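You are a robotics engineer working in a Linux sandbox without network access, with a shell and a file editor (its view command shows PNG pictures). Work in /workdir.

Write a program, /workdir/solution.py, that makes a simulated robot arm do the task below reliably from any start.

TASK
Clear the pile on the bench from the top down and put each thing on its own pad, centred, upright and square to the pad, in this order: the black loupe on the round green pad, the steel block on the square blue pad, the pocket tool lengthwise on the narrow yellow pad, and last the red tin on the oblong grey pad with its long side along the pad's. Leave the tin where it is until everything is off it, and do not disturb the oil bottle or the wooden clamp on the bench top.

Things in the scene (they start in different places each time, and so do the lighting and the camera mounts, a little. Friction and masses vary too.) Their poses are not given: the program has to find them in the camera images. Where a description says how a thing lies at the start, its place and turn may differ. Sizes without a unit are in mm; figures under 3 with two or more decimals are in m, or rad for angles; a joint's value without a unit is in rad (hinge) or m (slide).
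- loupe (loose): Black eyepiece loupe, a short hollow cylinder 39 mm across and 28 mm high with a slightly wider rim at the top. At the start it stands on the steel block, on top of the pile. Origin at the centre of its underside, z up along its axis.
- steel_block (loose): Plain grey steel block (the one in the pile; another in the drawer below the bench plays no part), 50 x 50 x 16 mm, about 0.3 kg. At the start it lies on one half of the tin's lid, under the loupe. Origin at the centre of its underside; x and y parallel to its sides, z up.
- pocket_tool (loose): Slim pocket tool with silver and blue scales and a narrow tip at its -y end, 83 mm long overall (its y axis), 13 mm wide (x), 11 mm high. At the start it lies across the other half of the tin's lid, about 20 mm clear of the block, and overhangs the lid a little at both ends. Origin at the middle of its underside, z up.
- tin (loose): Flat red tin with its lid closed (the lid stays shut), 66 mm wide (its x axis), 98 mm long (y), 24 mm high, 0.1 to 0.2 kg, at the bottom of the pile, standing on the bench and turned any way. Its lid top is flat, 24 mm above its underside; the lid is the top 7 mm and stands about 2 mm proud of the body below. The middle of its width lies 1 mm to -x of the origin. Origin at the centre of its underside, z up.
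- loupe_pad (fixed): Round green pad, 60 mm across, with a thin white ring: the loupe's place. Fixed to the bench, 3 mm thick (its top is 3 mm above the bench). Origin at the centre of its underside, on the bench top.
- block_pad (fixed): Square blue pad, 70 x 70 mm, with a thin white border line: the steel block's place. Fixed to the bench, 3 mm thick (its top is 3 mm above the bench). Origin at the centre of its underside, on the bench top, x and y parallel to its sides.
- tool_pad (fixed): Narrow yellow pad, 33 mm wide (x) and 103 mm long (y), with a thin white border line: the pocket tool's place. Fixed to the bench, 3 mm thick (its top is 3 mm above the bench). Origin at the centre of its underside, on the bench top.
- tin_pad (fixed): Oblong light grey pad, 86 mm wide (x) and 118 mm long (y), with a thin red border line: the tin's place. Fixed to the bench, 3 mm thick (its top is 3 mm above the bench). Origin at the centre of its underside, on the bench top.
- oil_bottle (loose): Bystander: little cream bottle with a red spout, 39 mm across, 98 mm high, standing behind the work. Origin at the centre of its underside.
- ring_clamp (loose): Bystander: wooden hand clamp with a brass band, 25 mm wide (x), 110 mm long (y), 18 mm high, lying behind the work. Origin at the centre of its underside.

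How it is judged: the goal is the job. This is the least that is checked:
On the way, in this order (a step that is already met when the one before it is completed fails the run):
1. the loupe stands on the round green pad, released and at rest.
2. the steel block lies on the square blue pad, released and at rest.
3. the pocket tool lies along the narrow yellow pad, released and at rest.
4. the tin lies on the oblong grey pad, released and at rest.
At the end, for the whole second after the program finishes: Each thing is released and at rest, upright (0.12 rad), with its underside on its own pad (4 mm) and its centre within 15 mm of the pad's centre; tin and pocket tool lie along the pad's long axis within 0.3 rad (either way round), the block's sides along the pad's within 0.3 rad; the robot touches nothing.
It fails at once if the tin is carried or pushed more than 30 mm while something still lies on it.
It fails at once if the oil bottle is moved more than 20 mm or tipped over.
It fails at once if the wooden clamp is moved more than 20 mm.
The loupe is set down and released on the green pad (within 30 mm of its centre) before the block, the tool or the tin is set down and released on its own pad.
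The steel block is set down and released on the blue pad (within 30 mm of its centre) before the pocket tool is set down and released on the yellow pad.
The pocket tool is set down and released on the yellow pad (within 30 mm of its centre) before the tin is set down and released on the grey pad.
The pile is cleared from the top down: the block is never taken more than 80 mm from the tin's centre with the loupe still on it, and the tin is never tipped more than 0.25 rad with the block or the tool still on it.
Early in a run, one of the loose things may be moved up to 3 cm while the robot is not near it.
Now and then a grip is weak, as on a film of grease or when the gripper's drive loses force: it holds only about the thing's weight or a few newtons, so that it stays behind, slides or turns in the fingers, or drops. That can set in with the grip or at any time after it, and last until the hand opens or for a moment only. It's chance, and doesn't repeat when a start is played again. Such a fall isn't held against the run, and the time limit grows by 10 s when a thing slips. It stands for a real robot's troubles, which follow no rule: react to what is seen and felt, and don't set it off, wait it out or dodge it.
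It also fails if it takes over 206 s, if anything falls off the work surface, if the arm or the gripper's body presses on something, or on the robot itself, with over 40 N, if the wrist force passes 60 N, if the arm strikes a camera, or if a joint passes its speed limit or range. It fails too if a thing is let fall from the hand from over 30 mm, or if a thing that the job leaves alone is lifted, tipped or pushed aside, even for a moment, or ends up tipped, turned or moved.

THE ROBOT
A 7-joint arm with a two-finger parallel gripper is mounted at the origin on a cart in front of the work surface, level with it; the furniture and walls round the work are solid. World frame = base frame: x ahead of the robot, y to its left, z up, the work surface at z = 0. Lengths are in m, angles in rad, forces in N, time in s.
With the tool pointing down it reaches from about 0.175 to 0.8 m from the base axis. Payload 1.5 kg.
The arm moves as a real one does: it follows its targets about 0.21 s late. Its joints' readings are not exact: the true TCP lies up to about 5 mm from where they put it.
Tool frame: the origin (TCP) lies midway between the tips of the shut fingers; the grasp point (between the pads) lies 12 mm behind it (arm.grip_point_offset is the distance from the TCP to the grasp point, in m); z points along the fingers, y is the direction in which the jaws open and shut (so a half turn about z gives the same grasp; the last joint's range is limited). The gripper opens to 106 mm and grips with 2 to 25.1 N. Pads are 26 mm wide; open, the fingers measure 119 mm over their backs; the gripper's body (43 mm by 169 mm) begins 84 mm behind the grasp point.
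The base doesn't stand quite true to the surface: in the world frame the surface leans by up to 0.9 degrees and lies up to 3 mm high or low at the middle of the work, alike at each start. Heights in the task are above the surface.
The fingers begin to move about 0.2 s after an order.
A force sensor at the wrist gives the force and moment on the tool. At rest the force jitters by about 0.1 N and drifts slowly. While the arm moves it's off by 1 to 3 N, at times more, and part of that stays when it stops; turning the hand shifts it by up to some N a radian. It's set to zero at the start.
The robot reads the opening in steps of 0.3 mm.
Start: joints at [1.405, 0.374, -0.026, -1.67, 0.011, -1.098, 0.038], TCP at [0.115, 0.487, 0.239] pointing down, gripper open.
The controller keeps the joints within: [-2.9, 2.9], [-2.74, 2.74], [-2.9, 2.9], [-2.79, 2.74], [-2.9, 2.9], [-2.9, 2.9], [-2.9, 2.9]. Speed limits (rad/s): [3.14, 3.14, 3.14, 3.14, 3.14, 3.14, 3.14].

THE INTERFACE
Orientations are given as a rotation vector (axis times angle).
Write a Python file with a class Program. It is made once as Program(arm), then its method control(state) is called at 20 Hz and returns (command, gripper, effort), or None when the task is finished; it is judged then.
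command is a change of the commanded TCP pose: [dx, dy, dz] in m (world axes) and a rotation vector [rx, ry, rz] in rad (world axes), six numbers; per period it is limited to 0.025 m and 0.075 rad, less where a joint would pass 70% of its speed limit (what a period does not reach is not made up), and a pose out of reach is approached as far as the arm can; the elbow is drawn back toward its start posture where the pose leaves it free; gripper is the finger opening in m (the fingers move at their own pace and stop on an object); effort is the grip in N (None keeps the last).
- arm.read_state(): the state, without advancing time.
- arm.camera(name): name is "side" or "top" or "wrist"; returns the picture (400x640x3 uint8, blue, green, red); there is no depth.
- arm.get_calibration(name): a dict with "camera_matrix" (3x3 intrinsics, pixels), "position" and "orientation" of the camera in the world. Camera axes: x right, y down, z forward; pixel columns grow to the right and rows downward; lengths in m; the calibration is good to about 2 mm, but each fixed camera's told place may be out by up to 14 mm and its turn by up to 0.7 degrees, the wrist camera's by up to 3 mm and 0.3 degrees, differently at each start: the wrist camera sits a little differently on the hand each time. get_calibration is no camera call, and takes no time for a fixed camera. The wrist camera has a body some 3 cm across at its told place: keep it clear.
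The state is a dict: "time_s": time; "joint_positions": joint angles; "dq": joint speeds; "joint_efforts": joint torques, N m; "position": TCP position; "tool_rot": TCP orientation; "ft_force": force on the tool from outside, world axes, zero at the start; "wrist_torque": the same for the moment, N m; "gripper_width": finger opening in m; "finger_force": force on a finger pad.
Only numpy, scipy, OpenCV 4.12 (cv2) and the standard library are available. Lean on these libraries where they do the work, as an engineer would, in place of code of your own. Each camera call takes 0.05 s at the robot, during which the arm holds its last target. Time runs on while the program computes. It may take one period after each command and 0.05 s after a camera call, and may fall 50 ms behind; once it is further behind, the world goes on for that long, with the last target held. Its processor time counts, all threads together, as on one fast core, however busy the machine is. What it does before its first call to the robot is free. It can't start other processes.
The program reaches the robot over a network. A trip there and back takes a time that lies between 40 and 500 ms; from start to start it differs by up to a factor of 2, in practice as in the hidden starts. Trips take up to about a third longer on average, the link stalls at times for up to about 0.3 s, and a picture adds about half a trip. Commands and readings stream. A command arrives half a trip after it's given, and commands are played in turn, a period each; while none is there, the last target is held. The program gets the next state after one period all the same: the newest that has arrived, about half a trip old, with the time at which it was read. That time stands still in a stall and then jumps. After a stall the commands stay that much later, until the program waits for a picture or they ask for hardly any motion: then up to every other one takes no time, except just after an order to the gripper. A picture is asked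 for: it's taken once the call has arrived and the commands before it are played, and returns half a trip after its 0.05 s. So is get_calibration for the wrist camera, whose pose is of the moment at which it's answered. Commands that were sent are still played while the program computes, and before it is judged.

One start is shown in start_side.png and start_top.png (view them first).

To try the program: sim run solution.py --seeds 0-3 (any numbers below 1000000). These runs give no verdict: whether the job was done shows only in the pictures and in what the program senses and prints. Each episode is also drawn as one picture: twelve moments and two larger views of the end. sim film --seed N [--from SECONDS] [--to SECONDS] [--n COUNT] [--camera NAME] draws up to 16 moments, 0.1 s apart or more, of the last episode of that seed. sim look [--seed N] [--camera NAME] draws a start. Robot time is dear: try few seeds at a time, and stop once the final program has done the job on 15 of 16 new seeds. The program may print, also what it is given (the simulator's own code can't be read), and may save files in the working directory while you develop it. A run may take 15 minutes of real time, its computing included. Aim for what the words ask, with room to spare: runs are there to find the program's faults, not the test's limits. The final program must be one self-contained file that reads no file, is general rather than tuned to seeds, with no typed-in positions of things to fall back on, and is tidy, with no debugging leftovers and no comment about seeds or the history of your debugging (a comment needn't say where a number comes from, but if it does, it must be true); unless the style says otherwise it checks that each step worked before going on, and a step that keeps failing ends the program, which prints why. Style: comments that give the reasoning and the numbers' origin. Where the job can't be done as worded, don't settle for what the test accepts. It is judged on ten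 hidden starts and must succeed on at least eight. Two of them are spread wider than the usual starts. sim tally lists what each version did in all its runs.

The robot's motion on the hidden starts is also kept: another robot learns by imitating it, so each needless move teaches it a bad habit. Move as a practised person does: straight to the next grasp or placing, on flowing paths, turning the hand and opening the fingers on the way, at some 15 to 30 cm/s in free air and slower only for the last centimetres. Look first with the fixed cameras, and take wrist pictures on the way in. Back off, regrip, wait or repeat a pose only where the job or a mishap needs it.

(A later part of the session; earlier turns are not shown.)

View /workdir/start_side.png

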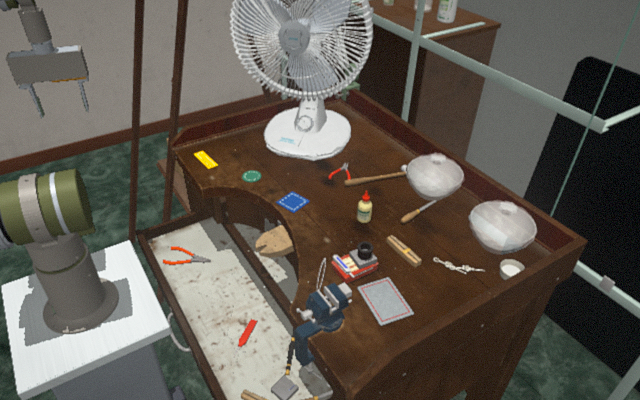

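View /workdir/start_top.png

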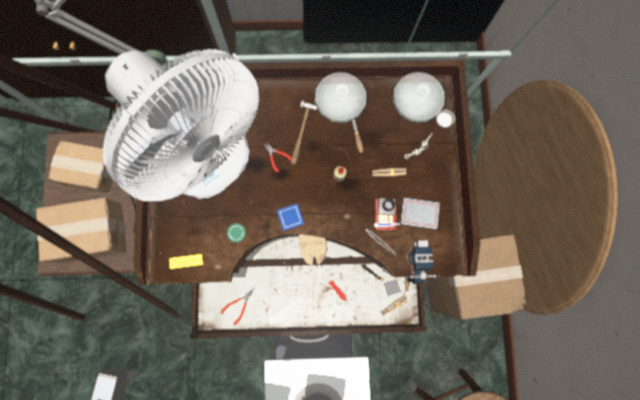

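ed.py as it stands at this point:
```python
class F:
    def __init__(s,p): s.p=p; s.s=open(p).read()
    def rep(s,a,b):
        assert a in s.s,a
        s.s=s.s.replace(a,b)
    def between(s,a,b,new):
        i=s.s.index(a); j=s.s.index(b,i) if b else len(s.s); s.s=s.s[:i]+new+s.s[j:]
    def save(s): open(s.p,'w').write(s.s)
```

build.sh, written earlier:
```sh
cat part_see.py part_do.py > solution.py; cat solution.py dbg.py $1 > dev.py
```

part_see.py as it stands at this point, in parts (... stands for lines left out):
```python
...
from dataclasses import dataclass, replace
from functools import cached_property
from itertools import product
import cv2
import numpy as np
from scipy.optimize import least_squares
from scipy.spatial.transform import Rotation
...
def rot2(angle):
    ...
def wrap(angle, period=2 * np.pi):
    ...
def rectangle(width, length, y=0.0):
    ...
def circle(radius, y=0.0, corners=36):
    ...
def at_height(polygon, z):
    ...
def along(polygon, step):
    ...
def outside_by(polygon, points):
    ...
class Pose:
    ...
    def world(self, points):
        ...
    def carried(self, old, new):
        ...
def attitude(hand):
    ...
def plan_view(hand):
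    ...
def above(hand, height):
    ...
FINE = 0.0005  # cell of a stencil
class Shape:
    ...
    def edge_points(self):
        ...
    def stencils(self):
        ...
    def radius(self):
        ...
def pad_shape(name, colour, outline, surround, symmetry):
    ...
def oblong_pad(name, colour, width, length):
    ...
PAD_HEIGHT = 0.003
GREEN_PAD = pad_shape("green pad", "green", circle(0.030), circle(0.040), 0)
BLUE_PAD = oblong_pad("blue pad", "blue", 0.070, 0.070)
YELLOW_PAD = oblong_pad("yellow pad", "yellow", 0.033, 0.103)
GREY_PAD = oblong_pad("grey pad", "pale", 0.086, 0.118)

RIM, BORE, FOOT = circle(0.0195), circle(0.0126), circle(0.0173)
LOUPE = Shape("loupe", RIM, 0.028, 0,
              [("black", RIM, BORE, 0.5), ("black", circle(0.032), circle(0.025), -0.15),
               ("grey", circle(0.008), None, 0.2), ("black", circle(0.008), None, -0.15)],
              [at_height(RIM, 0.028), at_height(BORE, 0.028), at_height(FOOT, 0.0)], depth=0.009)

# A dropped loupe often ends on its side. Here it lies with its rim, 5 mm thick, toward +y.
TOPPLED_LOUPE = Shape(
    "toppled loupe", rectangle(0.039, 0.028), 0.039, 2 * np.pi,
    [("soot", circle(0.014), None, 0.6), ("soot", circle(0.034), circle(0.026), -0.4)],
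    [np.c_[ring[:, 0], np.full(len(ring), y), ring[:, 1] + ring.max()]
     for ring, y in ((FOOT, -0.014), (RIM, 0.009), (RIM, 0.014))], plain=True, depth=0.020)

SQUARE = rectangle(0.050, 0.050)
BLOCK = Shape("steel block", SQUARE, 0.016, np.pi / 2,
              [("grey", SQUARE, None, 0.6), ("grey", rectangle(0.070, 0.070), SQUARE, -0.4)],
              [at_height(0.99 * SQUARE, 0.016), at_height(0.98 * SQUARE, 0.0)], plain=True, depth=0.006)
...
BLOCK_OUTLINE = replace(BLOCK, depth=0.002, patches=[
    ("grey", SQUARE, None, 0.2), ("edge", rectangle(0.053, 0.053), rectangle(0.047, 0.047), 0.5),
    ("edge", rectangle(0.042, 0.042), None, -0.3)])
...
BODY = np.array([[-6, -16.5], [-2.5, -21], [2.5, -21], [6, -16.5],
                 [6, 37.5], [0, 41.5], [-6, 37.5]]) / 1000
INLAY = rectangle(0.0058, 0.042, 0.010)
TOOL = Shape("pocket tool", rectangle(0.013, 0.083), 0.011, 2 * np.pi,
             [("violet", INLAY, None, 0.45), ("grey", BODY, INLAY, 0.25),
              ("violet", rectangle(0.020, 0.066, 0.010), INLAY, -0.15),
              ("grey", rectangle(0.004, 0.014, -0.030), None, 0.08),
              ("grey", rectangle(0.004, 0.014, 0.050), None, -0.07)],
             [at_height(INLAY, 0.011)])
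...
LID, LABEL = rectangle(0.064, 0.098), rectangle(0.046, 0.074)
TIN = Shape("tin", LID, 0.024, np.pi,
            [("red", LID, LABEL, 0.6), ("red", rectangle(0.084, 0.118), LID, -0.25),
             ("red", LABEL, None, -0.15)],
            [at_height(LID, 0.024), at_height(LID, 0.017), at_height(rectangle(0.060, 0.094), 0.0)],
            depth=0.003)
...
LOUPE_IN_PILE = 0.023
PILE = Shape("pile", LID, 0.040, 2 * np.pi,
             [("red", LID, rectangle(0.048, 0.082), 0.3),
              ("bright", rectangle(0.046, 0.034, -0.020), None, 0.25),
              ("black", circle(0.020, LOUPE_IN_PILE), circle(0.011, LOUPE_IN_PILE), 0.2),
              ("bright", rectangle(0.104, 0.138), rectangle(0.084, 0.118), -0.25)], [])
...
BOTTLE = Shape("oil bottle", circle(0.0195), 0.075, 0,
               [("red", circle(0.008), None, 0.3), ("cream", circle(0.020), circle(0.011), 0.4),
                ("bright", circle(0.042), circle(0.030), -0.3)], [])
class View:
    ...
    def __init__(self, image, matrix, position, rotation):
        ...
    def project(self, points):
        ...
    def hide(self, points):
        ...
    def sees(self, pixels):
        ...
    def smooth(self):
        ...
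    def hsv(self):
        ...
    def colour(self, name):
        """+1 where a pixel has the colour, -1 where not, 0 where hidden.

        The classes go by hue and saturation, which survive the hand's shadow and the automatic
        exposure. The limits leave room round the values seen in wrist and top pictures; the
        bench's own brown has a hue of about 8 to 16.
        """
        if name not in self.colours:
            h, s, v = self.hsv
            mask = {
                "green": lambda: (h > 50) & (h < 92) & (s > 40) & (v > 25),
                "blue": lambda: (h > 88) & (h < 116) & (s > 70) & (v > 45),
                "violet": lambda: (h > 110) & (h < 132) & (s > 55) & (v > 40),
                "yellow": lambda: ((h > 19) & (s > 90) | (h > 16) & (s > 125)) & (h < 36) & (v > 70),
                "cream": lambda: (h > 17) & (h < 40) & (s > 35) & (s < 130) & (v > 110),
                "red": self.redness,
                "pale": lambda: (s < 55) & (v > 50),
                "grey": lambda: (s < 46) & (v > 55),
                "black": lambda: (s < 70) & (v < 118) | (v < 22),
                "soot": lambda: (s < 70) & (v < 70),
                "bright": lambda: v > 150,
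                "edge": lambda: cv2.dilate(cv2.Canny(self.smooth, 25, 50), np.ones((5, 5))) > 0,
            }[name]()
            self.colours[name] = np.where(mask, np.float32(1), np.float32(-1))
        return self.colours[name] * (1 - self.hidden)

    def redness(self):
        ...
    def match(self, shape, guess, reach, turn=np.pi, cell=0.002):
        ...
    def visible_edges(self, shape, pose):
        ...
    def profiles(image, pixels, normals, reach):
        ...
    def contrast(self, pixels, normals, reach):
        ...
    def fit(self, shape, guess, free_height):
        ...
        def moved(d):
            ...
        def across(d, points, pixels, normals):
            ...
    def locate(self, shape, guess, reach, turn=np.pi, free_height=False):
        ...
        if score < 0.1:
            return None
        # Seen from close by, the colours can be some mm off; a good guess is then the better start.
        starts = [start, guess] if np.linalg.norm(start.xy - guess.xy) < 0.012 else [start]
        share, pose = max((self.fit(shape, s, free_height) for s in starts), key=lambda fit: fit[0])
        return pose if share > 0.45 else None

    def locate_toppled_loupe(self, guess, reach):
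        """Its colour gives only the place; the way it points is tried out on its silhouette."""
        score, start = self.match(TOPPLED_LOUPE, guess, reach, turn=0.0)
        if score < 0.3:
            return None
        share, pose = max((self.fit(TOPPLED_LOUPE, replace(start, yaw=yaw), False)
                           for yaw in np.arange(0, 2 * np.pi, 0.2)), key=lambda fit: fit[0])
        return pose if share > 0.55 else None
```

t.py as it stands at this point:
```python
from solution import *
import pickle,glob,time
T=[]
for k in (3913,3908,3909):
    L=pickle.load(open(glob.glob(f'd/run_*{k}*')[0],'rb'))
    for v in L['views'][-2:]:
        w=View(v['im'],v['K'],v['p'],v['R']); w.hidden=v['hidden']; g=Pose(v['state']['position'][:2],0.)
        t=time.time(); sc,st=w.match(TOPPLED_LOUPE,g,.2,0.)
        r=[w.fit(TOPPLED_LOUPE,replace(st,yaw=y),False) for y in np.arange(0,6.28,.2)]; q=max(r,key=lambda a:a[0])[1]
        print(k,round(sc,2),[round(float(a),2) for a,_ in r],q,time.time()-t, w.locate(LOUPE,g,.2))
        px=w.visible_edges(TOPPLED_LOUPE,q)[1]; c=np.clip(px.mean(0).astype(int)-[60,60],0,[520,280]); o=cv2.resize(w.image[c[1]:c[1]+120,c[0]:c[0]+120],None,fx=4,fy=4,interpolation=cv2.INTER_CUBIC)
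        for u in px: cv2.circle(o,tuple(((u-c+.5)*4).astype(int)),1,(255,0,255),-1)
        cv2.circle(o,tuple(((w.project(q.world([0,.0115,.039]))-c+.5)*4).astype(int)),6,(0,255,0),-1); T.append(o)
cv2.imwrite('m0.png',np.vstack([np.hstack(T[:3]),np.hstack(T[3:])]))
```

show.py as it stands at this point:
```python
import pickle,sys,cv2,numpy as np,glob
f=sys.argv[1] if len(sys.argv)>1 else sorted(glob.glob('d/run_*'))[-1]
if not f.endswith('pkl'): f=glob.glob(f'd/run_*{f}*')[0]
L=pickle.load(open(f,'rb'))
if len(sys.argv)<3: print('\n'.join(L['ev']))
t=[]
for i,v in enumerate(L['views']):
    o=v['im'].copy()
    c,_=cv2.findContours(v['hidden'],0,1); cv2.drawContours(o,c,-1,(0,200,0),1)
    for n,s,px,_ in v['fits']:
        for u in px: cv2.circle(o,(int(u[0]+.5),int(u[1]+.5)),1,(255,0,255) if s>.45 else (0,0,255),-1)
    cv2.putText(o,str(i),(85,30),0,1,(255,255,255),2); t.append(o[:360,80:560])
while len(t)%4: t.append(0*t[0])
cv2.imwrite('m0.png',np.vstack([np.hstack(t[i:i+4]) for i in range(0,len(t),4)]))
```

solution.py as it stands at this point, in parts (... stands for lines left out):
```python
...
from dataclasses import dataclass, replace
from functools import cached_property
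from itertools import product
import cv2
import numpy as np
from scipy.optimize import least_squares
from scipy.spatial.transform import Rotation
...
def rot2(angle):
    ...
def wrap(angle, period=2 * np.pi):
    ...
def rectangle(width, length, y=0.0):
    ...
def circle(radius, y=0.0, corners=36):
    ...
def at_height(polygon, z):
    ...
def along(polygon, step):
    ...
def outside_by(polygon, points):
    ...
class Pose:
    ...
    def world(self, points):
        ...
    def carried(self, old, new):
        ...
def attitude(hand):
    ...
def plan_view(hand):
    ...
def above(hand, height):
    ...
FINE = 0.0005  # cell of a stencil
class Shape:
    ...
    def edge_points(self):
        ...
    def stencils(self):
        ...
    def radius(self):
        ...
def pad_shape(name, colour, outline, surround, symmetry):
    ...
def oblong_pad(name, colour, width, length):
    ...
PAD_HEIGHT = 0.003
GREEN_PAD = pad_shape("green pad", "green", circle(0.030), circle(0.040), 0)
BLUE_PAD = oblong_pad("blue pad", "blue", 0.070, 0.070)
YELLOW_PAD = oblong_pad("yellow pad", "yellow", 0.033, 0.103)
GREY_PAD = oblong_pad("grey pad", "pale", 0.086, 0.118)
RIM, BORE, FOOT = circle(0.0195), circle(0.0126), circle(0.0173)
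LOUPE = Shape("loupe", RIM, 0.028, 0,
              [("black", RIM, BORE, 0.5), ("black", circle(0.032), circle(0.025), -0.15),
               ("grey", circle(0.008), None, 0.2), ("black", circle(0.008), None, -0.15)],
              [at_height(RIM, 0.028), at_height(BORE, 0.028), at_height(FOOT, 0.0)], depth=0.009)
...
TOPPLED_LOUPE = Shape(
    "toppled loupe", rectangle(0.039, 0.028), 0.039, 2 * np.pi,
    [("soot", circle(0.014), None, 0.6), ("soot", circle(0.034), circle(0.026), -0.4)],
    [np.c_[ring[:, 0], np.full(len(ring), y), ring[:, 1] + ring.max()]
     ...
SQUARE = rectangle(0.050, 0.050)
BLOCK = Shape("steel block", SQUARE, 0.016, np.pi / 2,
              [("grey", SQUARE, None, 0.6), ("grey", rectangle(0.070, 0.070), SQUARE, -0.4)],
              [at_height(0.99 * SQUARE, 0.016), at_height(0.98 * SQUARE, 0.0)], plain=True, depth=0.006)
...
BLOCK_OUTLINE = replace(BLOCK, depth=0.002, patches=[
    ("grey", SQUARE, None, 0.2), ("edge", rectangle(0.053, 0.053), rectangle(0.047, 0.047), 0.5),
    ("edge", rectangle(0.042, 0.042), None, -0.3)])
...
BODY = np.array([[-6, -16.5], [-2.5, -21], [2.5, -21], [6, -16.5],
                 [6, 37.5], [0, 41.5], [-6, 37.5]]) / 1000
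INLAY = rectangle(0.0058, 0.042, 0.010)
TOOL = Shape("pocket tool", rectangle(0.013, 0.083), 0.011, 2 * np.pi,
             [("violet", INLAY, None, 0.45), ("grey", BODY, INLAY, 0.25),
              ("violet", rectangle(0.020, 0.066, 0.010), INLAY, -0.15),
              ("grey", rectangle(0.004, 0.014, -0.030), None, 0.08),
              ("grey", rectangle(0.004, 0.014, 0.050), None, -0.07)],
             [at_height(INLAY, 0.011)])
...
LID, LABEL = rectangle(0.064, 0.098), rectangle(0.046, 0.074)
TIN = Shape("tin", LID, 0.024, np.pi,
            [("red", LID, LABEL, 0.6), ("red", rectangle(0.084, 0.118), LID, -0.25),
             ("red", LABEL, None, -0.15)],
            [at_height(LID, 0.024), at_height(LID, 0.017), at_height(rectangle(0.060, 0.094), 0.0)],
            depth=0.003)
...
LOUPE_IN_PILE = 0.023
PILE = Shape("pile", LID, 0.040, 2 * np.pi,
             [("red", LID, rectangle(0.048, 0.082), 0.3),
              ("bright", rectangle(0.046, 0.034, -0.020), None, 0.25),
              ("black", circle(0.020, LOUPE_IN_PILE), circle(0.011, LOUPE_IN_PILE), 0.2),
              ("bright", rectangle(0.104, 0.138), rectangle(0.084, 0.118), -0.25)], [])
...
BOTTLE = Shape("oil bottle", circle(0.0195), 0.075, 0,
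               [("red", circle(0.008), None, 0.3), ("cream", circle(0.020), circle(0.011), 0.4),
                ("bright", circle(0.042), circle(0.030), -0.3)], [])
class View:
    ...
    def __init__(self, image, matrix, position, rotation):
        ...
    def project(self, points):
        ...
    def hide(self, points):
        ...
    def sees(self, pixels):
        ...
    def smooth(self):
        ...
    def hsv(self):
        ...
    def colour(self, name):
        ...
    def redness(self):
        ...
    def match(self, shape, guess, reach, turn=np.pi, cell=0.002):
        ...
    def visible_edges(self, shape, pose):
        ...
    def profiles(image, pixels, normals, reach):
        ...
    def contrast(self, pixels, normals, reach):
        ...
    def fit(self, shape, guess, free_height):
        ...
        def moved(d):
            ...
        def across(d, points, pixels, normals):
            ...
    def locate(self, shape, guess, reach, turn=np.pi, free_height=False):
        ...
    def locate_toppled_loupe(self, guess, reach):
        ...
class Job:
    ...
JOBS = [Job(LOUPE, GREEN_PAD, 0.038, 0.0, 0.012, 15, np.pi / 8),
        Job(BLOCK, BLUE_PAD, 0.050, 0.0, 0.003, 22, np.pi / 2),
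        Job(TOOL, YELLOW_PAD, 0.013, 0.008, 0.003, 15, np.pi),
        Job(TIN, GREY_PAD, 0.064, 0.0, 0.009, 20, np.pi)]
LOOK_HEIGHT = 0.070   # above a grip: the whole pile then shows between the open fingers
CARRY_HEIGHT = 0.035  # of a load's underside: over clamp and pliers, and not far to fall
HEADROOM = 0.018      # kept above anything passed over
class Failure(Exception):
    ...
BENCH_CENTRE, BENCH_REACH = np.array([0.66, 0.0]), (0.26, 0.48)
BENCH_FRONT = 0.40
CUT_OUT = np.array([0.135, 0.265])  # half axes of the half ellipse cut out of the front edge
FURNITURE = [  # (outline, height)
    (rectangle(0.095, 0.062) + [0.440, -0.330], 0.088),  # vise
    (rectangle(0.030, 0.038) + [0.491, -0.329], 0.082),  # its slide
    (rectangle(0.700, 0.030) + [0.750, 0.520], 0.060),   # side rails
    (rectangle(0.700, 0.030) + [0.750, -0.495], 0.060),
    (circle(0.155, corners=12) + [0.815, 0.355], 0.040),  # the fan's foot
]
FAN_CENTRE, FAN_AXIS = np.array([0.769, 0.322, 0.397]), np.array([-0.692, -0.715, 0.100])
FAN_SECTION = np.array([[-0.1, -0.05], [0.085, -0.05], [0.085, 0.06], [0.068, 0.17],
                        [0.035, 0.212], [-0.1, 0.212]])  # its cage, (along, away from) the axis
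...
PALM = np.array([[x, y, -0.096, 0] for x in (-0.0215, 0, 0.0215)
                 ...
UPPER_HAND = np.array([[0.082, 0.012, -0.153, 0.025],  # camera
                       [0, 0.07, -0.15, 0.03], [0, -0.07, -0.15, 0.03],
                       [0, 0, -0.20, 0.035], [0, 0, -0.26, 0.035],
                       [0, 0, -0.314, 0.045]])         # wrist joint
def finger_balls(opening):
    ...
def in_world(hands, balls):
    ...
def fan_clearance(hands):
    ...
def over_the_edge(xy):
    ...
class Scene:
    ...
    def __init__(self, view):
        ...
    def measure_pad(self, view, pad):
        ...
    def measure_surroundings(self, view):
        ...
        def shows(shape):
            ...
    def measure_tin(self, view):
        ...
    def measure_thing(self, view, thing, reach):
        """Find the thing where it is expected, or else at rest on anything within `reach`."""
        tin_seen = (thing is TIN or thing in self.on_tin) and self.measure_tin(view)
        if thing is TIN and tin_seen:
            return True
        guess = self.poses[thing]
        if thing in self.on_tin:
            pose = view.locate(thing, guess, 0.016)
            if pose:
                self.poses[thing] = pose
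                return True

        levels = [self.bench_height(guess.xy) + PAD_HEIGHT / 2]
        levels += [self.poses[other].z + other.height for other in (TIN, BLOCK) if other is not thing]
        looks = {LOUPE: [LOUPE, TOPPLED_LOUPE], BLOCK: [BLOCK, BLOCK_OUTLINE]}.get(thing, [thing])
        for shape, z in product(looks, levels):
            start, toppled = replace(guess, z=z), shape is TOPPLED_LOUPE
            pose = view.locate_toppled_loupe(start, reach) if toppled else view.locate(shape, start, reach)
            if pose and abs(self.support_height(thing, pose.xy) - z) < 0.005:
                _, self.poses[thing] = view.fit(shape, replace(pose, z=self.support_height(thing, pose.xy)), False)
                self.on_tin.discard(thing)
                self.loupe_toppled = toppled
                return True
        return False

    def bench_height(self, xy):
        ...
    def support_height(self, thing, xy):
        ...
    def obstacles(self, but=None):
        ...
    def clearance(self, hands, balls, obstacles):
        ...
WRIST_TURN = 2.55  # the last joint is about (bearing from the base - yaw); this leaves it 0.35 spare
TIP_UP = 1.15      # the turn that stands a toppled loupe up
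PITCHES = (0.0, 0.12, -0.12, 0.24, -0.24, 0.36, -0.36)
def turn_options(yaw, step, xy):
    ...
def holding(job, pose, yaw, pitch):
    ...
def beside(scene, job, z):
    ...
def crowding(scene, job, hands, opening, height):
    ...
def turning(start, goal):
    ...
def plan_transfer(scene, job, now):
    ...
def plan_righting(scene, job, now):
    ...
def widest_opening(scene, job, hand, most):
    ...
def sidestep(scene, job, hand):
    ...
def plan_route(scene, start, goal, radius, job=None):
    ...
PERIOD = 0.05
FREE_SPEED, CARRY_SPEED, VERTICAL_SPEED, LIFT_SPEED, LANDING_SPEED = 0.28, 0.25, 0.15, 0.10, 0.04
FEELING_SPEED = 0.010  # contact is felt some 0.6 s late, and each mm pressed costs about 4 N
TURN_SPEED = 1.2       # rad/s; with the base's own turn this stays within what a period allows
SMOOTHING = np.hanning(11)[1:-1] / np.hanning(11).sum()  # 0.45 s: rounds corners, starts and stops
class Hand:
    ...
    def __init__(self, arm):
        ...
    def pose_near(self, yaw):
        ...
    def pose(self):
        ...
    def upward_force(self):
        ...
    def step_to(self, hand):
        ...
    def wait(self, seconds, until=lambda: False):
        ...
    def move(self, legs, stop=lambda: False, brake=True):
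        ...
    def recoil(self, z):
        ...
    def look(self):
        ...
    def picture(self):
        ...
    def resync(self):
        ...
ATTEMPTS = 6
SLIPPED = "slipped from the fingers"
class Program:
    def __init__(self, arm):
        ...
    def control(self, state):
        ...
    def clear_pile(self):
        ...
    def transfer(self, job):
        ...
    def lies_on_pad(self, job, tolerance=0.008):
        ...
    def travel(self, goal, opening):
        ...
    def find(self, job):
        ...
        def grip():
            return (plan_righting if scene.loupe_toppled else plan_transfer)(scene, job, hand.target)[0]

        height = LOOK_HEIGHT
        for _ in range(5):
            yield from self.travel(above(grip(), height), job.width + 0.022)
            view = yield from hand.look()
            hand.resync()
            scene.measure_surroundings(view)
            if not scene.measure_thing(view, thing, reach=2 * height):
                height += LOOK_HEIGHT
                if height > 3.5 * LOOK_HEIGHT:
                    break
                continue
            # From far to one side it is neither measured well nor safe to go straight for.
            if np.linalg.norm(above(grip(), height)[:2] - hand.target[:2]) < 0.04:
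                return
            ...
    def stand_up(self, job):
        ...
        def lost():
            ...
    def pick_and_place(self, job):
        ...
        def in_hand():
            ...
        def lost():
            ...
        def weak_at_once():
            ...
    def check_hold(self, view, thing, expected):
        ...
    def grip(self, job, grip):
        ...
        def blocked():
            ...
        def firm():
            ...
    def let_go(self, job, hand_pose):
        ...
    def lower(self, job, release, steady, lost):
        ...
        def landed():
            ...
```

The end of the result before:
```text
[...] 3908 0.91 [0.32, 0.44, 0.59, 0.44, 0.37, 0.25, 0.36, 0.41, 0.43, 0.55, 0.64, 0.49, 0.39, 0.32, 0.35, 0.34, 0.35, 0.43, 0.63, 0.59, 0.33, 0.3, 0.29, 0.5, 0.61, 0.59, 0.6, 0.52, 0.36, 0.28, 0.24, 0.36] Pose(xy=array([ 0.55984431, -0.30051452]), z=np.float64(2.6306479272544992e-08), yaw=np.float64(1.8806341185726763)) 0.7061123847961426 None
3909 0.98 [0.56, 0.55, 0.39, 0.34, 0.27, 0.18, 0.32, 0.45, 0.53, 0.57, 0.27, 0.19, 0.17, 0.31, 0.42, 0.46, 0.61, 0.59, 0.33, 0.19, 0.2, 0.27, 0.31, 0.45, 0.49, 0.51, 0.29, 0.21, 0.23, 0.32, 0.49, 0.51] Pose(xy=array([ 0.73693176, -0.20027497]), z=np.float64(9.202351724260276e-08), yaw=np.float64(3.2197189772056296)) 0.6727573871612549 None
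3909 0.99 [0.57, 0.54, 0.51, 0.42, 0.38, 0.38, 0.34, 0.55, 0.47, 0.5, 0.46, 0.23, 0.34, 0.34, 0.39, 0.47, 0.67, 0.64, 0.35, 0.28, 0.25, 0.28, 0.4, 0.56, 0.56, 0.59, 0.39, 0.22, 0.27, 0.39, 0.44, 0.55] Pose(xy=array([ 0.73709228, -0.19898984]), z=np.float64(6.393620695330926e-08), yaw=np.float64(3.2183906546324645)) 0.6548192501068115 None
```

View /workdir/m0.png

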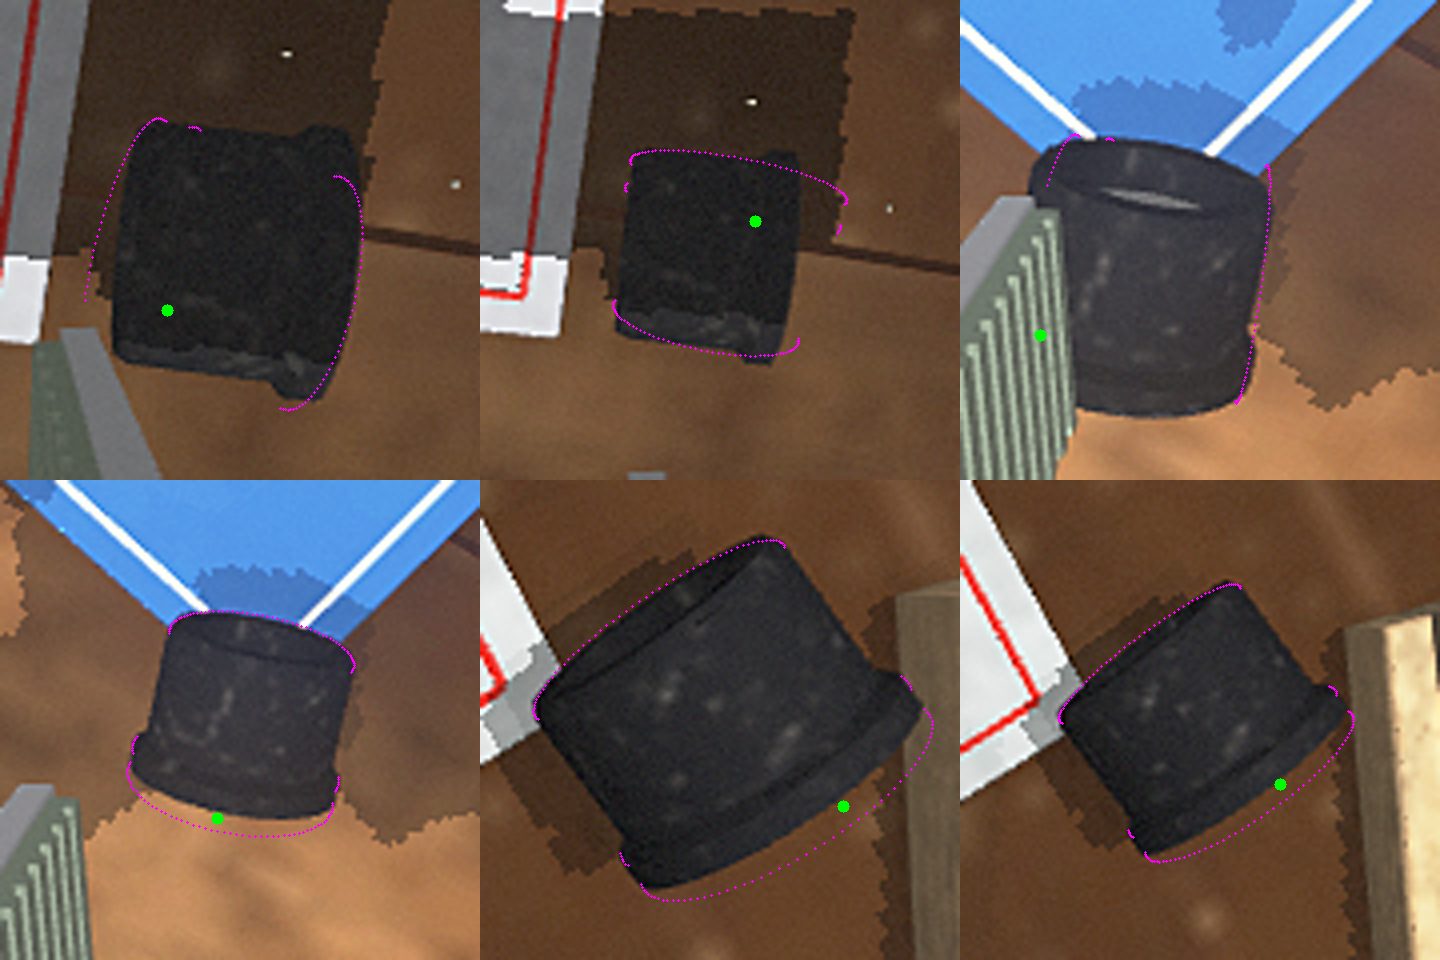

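```bash
cd /workdir; python3 - <<'E'
from ed import F
f=F('part_see.py')
f.between("# A dropped loupe often","SQUARE =",'''# A dropped loupe often ends on its side. Here it lies with its rim, 5 mm thick, toward +y;
# the rim's being wider than the foot tilts its axis up by 0.09 rad.
TOPPLED_LOUPE = Shape("toppled loupe", rectangle(0.039, 0.028), 0.039, 0,
                      [("soot", circle(0.014), None, 0.6), ("soot", circle(0.034), circle(0.026), -0.4)],
                      [], depth=0.020)
TOPPLED_PARTS = [Rotation.from_euler("x", 0.09 - np.pi / 2).apply(
    np.vstack([at_height(ring, z - 0.014) for z in ends])) + [0, 0, 0.0185]
    for ring, ends in ((FOOT, (0.0, 0.023)), (RIM, (0.023, 0.028)))]

''')
f.between("    def locate_toppled_loupe",None,'''    def locate_toppled_loupe(self, guess, reach):
        """Its colour gives the place; then its silhouette, drawn for each turn, is slid over it."""
        score, pose = self.match(TOPPLED_LOUPE, guess, reach)
        if score < 0.3:
            return None
        for _ in range(2):  # the second round has the perspective of the corrected place
            centre, *ahead = self.project(pose.world([[0, 0, 0.02], [1e-3, 0, 0.02], [0, 1e-3, 0.02]]))
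            pixels_per_m = rot2(pose.yaw) @ (ahead - centre) * 1e3
            window = cv2.getRectSubPix(self.colour("soot"), (181, 181), tuple(centre))
            trials = []
            for yaw in np.arange(0, 2 * np.pi, 0.08):
                figure = np.zeros((141, 141), np.float32)
                for part in TOPPLED_PARTS:
                    corners = self.project(replace(pose, yaw=yaw).world(part)) - centre + 70
                    cv2.fillConvexPoly(figure, cv2.convexHull(np.round(corners).astype(np.int32)), 1)
                _, cover, _, at = cv2.minMaxLoc(cv2.matchTemplate(window, figure, cv2.TM_CCORR))
                trials.append((cover, cover / figure.sum(), yaw, at))
            _, share, yaw, at = max(trials)
            pose = Pose(pose.xy + np.linalg.solve(pixels_per_m.T, np.subtract(at, 20)), pose.z, yaw)
        return pose if share > 0.7 else None
''')
f.save()
f=F('part_do.py')
f.rep('''                _, self.poses[thing] = view.fit(shape, replace(pose, z=self.support_height(thing, pose.xy)), False)
''','''                self.poses[thing] = replace(pose, z=self.support_height(thing, pose.xy))
''')
f.save()
E
sh build.sh drop.py
cat > t.py <<'E'
from solution import *
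import pickle,glob,time
T=[]
for k in (3913,3908,3909):
    L=pickle.load(open(glob.glob(f'd/run_*{k}*')[0],'rb'))
    for v in L['views'][-2:]:
        w=View(v['im'],v['K'],v['p'],v['R']); w.hidden=v['hidden']; g=Pose(v['state']['position'][:2],0.)
        t=time.time(); q=w.locate_toppled_loupe(g,.2)
        print(k,q,time.time()-t)
        px=w.project(q.world(np.vstack(TOPPLED_PARTS))); c=np.clip(px.mean(0).astype(int)-[60,60],0,[520,280]); o=cv2.resize(w.image[c[1]:c[1]+120,c[0]:c[0]+120],None,fx=4,fy=4,interpolation=cv2.INTER_CUBIC)
        for u in px: cv2.circle(o,tuple(((u-c+.5)*4).astype(int)),1,(255,0,255),-1)
        T.append(o)
cv2.imwrite('m0.png',np.vstack([np.hstack(T[:3]),np.hstack(T[3:])]))
E
python3 t.py
```

View /workdir/m0.png

```text
3913 Pose(xy=array([ 0.60368295, -0.09907127]), z=0.0, yaw=np.float64(3.2)) 2.266929864883423
3913 Pose(xy=array([ 0.60406675, -0.09857035]), z=0.0, yaw=np.float64(3.2800000000000002)) 2.2372984886169434
3908 None 2.275306463241577
Traceback (most recent call last):
  File "/workdir/t.py", line 10, in <module>
    px=w.project(q.world(np.vstack(TOPPLED_PARTS))); c=np.clip(px.mean(0).astype(int)-[60,60],0,[520,280]); o=cv2.resize(w.image[c[1]:c[1]+120,c[0]:c[0]+120],None,fx=4,fy=4,interpolation=cv2.INTER_CUBIC)
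                 ^^^^^^^
AttributeError: 'NoneType' object has no attribute 'world'
```

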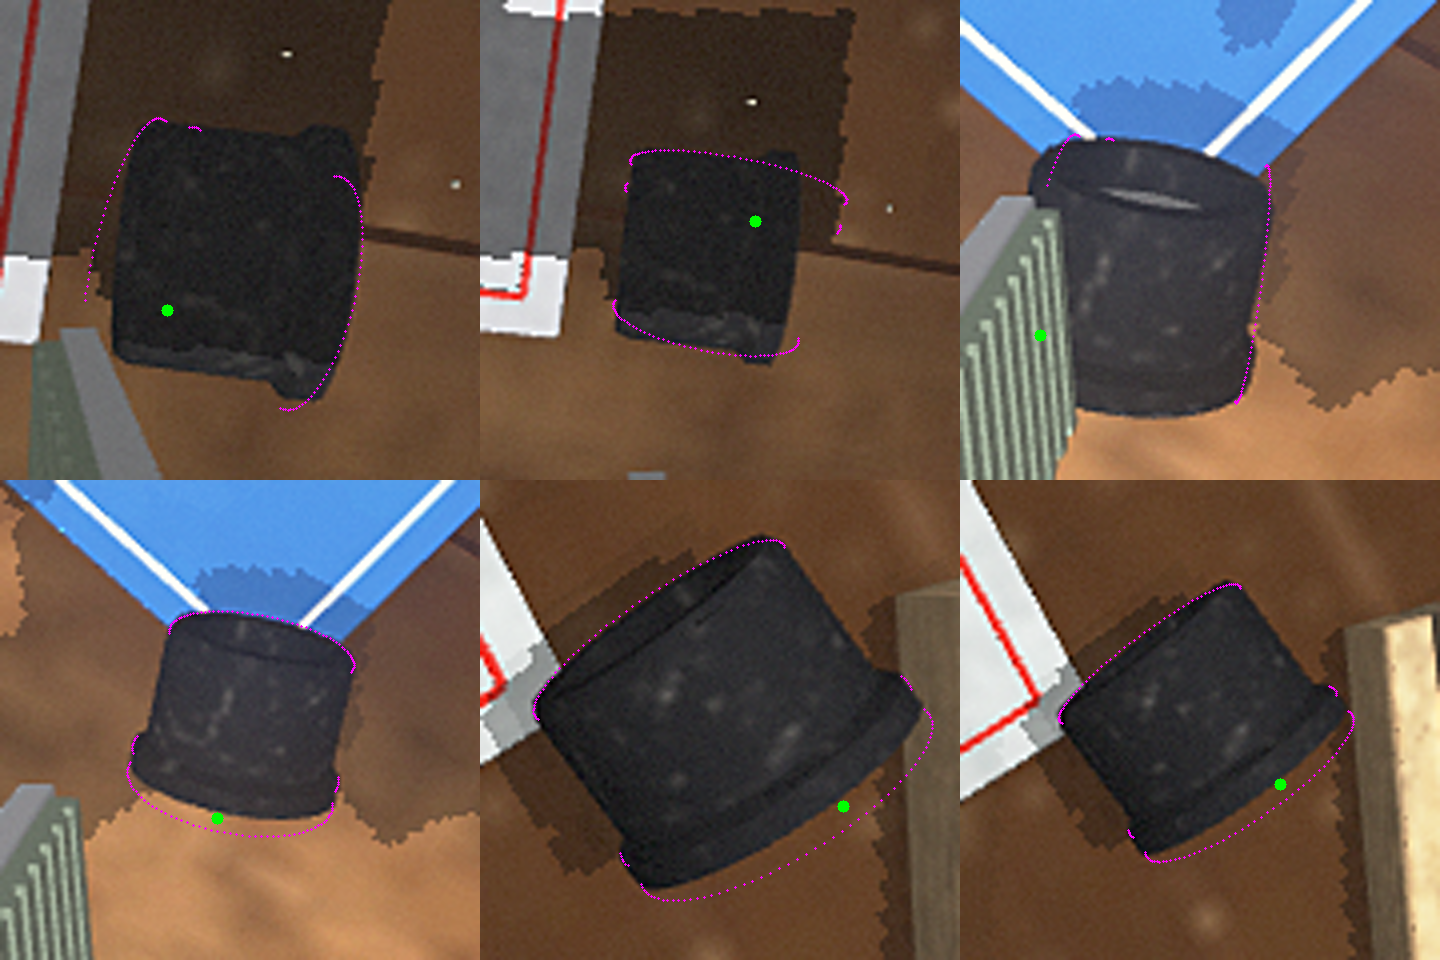

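```bash
cd /workdir; python3 - <<'E'
from ed import F
f=F('part_see.py')
f.rep('(s < 70) & (v < 70)','(s < 70) & (v < 0.65 * np.median(v))')
f.between("        for _ in range(2):  # the second",None,'''        for turns in (np.arange(0, 2 * np.pi, 0.16), np.arange(-0.16, 0.17, 0.04)):  # coarse, then fine
            centre, *ahead = self.project(pose.world([[0, 0, 0.02], [1e-3, 0, 0.02], [0, 1e-3, 0.02]]))
            pixels_per_m = rot2(pose.yaw) @ (ahead - centre) * 1e3
            half = int(0.028 * np.abs(pixels_per_m).sum(0).max())
            window = cv2.getRectSubPix(self.colour("soot"), (2 * half + 25,) * 2, tuple(centre))
            trials = []
            for yaw in pose.yaw + turns:
                figure = np.zeros((2 * half + 1,) * 2, np.float32)
                for part in TOPPLED_PARTS:
                    corners = self.project(replace(pose, yaw=yaw).world(part)) - centre + half
                    cv2.fillConvexPoly(figure, cv2.convexHull(np.round(corners).astype(np.int32)), 1)
                _, cover, _, at = cv2.minMaxLoc(cv2.matchTemplate(window, figure, cv2.TM_CCORR))
                trials.append((cover, cover / figure.sum(), yaw, at))
            _, share, yaw, at = max(trials)
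            pose = Pose(pose.xy + np.linalg.solve(pixels_per_m.T, np.subtract(at, 12)), pose.z, yaw)
        return pose if share > 0.65 else None
''')
f.save()
E
sh build.sh drop.py; sed -i 's/^        px=/        if q is None: T.append(0*T[0]); continue\n        px=/' t.py; python3 t.py
```

View /workdir/m0.png

```text
3913 Pose(xy=array([ 0.60377403, -0.09963076]), z=0.0, yaw=np.float64(3.24)) 0.3843650817871094
3913 Pose(xy=array([ 0.60406675, -0.09857035]), z=0.0, yaw=np.float64(3.24)) 0.30234313011169434
3908 None 0.5528054237365723
3908 Pose(xy=array([ 0.56047001, -0.30104295]), z=0.0, yaw=np.float64(3.56)) 0.35855650901794434
3909 Pose(xy=array([ 0.73649999, -0.19873543]), z=0.0, yaw=np.float64(3.2)) 0.4630720615386963
3909 Pose(xy=array([ 0.73689927, -0.19789923]), z=0.0, yaw=np.float64(3.2)) 0.3766138553619385
```

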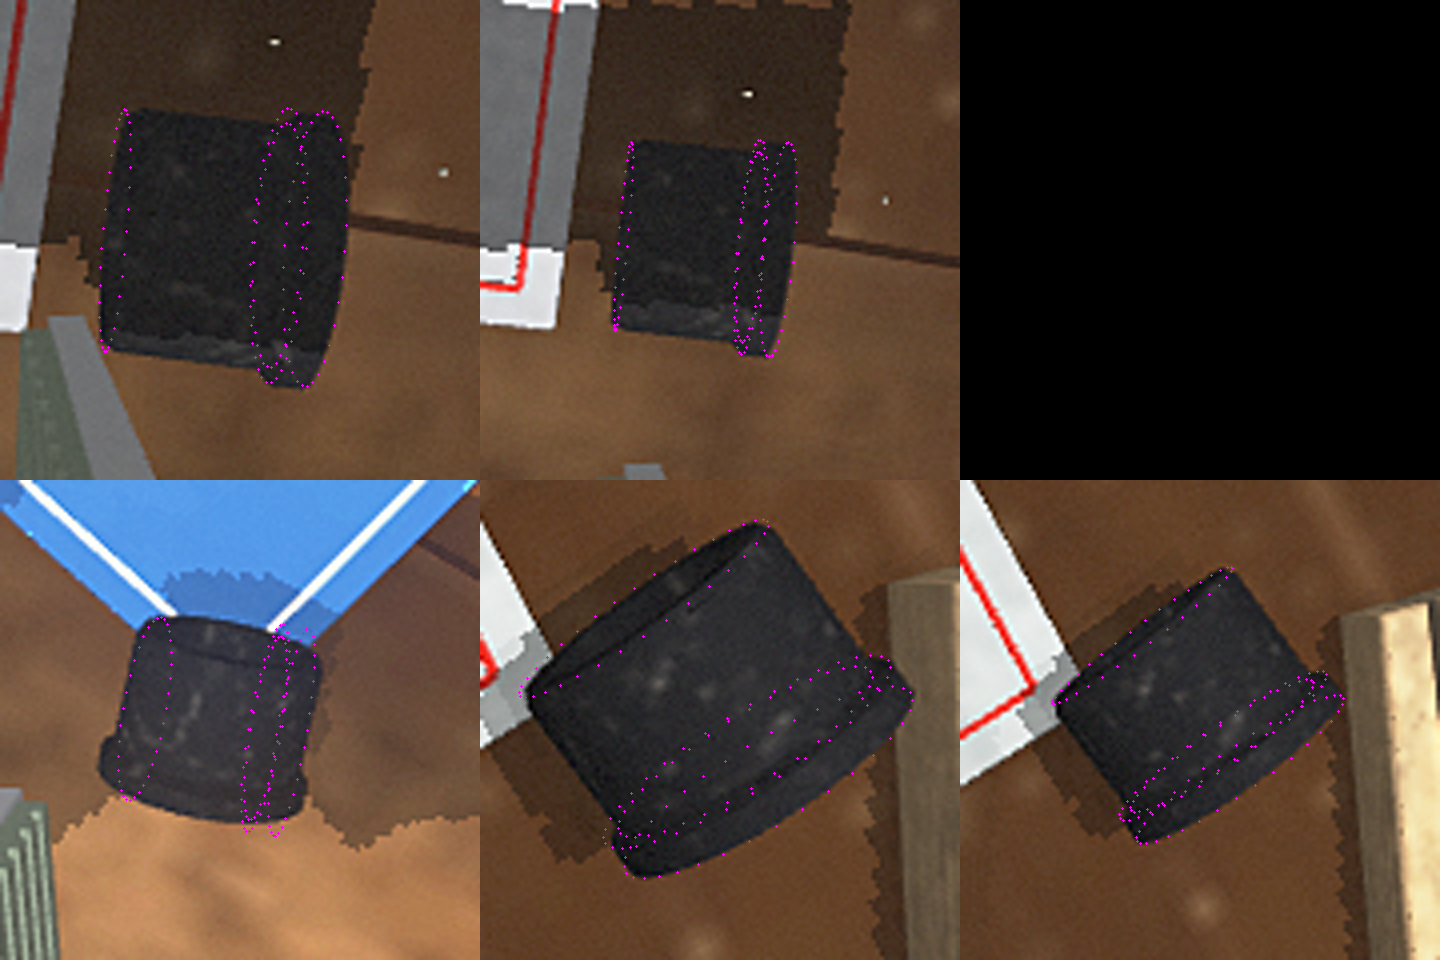

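```bash
cd /workdir; python3 - <<'E'
from ed import F
f=F('part_see.py')
f.rep('(s < 70) & (v < 0.65 * np.median(v))','((s < 70) | (s < 115) & (h > 90) & (h < 170)) & (v < 0.65 * np.median(v))')
f.save()
E
sh build.sh drop.py; sed -i 's/^        t=time.time(); q=/        M.append(np.hstack([w.image,cv2.cvtColor((w.colour("soot")*127+127).astype("u1"),8)]));t=time.time(); q=/; s/^T=\[\]/T=[];M=[]/' t.py; echo "cv2.imwrite('m1.png',np.vstack(M[2:4]))" >>t.py; python3 t.py
```

View /workdir/m1.png

```text
3913 Pose(xy=array([ 0.60377403, -0.09963076]), z=0.0, yaw=np.float64(3.24)) 0.5323700904846191
3913 Pose(xy=array([ 0.60406675, -0.09857035]), z=0.0, yaw=np.float64(3.24)) 0.43506669998168945
3908 None 0.5877509117126465
3908 Pose(xy=array([ 0.5607712 , -0.30002355]), z=0.0, yaw=np.float64(1.88)) 0.4310319423675537
3909 Pose(xy=array([ 0.73649999, -0.19873543]), z=0.0, yaw=np.float64(3.2)) 0.46593761444091797
3909 Pose(xy=array([ 0.73679213, -0.19742993]), z=0.0, yaw=np.float64(3.2)) 0.3772397041320801
```

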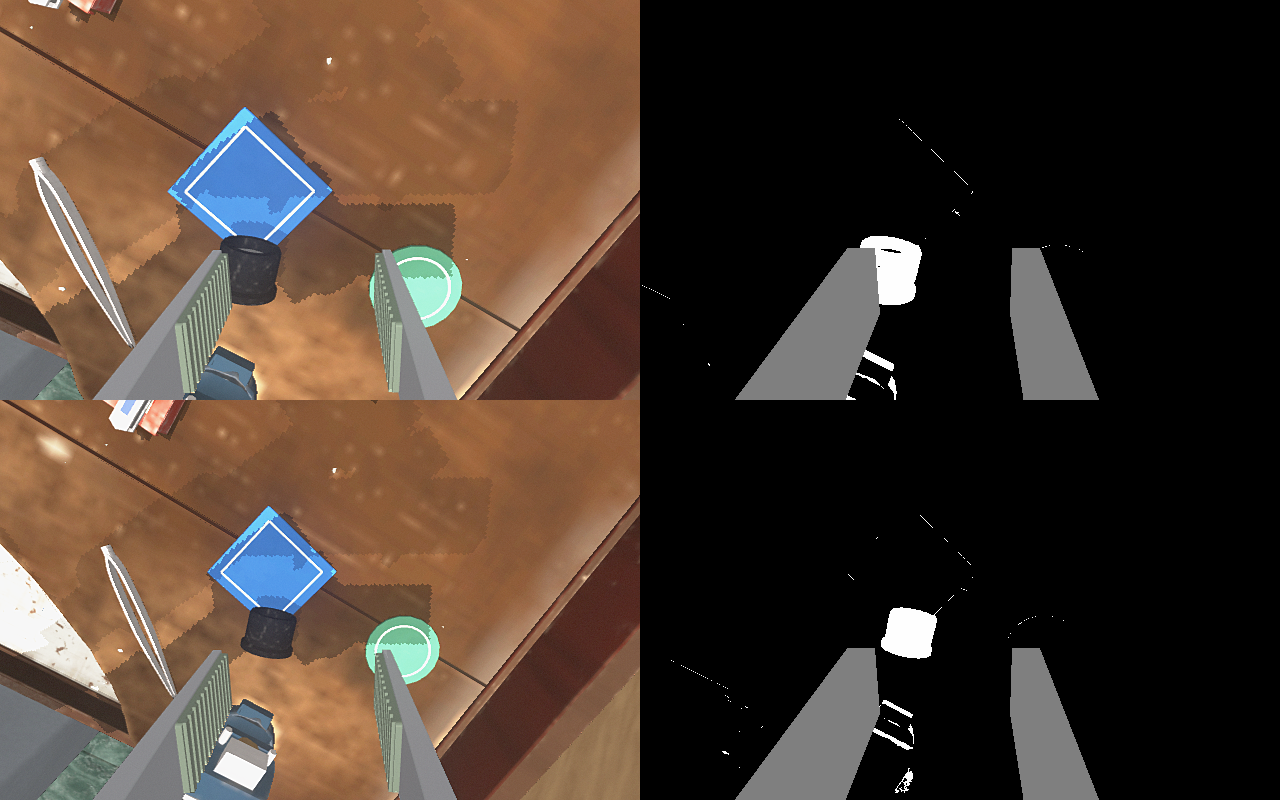

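```bash
cd /workdir; python3 - <<'E'
from ed import F
f=F('part_do.py')
f.rep('''            if np.linalg.norm(above(grip(), height)[:2] - hand.target[:2]) < 0.04:
''','''            off = above(grip(), height) - hand.target
            if height == LOOK_HEIGHT and np.linalg.norm(off[:2]) < 0.045 and np.linalg.norm(off[3:]) < 0.6:
''')
f.save()
E
sed -i 's/for i in range(0,len(t),4)\]))/for i in range(0,len(t),4)])[:2200])/' show.py
sh build.sh drop.py; sim run dev.py --seeds 3-6
```

```text
seed 3: ran (81.75 s, 1.08 s of it while the program computed)
  peaks (forces smoothed over 0.04 s; joint_speed as a share of its limit): {'wrist_N': 13.24, 'joint_speed': 0.4}
  printed:
    FORCED DROP loupe 0.205 8.9417
    The loupe slipped from the fingers; looking for it again.
    The loupe has moved in the fingers; setting it down by feel.
    The steel block slipped from the fingers; looking for it again.
    FORCED DROP steel block 0.171 35.9333
    The steel block slipped from the fingers; looking for it again.
    The pocket tool lies badly on its pad; looking for it again.
    FORCED DROP tin 0.245 67.875
    The tin slipped from the fingers; looking for it again.
    Done: all four things were seen lying on their pads.
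    /workdir/d/run_1799223141.890_4192.pkl
seed 4: ran (19.59 s, 1.66 s of it while the program computed)
  peaks (forces smoothed over 0.04 s; joint_speed as a share of its limit): {'wrist_N': 1.23, 'joint_speed': 0.33}
  printed:
    FORCED DROP loupe 0.169 7.8333
    The loupe slipped from the fingers; looking for it again.
    Stopped: the loupe can't be found lying in a way that the hand can deal with.
    /workdir/d/run_1799222947.280_4190.pkl
seed 5: ran (34.18 s, 0.85 s of it while the program computed)
  peaks (forces smoothed over 0.04 s; joint_speed as a share of its limit): {'wrist_N': 6.56, 'joint_speed': 0.3}
  printed:
    FORCED DROP loupe 0.172 7.5417
    The loupe slipped from the fingers; looking for it again.
    FORCED DROP steel block 0.025 22.3167
    The steel block slipped from the fingers; looking for it again.
    Stopped: the steel block can't be found lying in a way that the hand can deal with.
    /workdir/d/run_1799223015.081_4189.pkl
seed 6: ran (42.09 s, 2.02 s of it while the program computed)
  peaks (forces smoothed over 0.04 s; joint_speed as a share of its limit): {'wrist_N': 16.92, 'joint_speed': 0.69}
  printed:
    FORCED DROP loupe 0.05 8.3083
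    The loupe slipped from the fingers; looking for it again.
    The loupe lies on its side; standing it up.
    The loupe lies on its side; standing it up.
    Stopped: the loupe can't be found lying in a way that the hand can deal with.
    /workdir/d/run_1799223009.955_4191.pkl
seed 3 drawn, picture: /workdir/pics/film_21_3.png
seed 4 drawn, picture: /workdir/pics/film_21_4.png
seed 5 drawn, picture: /workdir/pics/film_21_5.png
seed 6 drawn, picture: /workdir/pics/film_21_6.png
4 run
```

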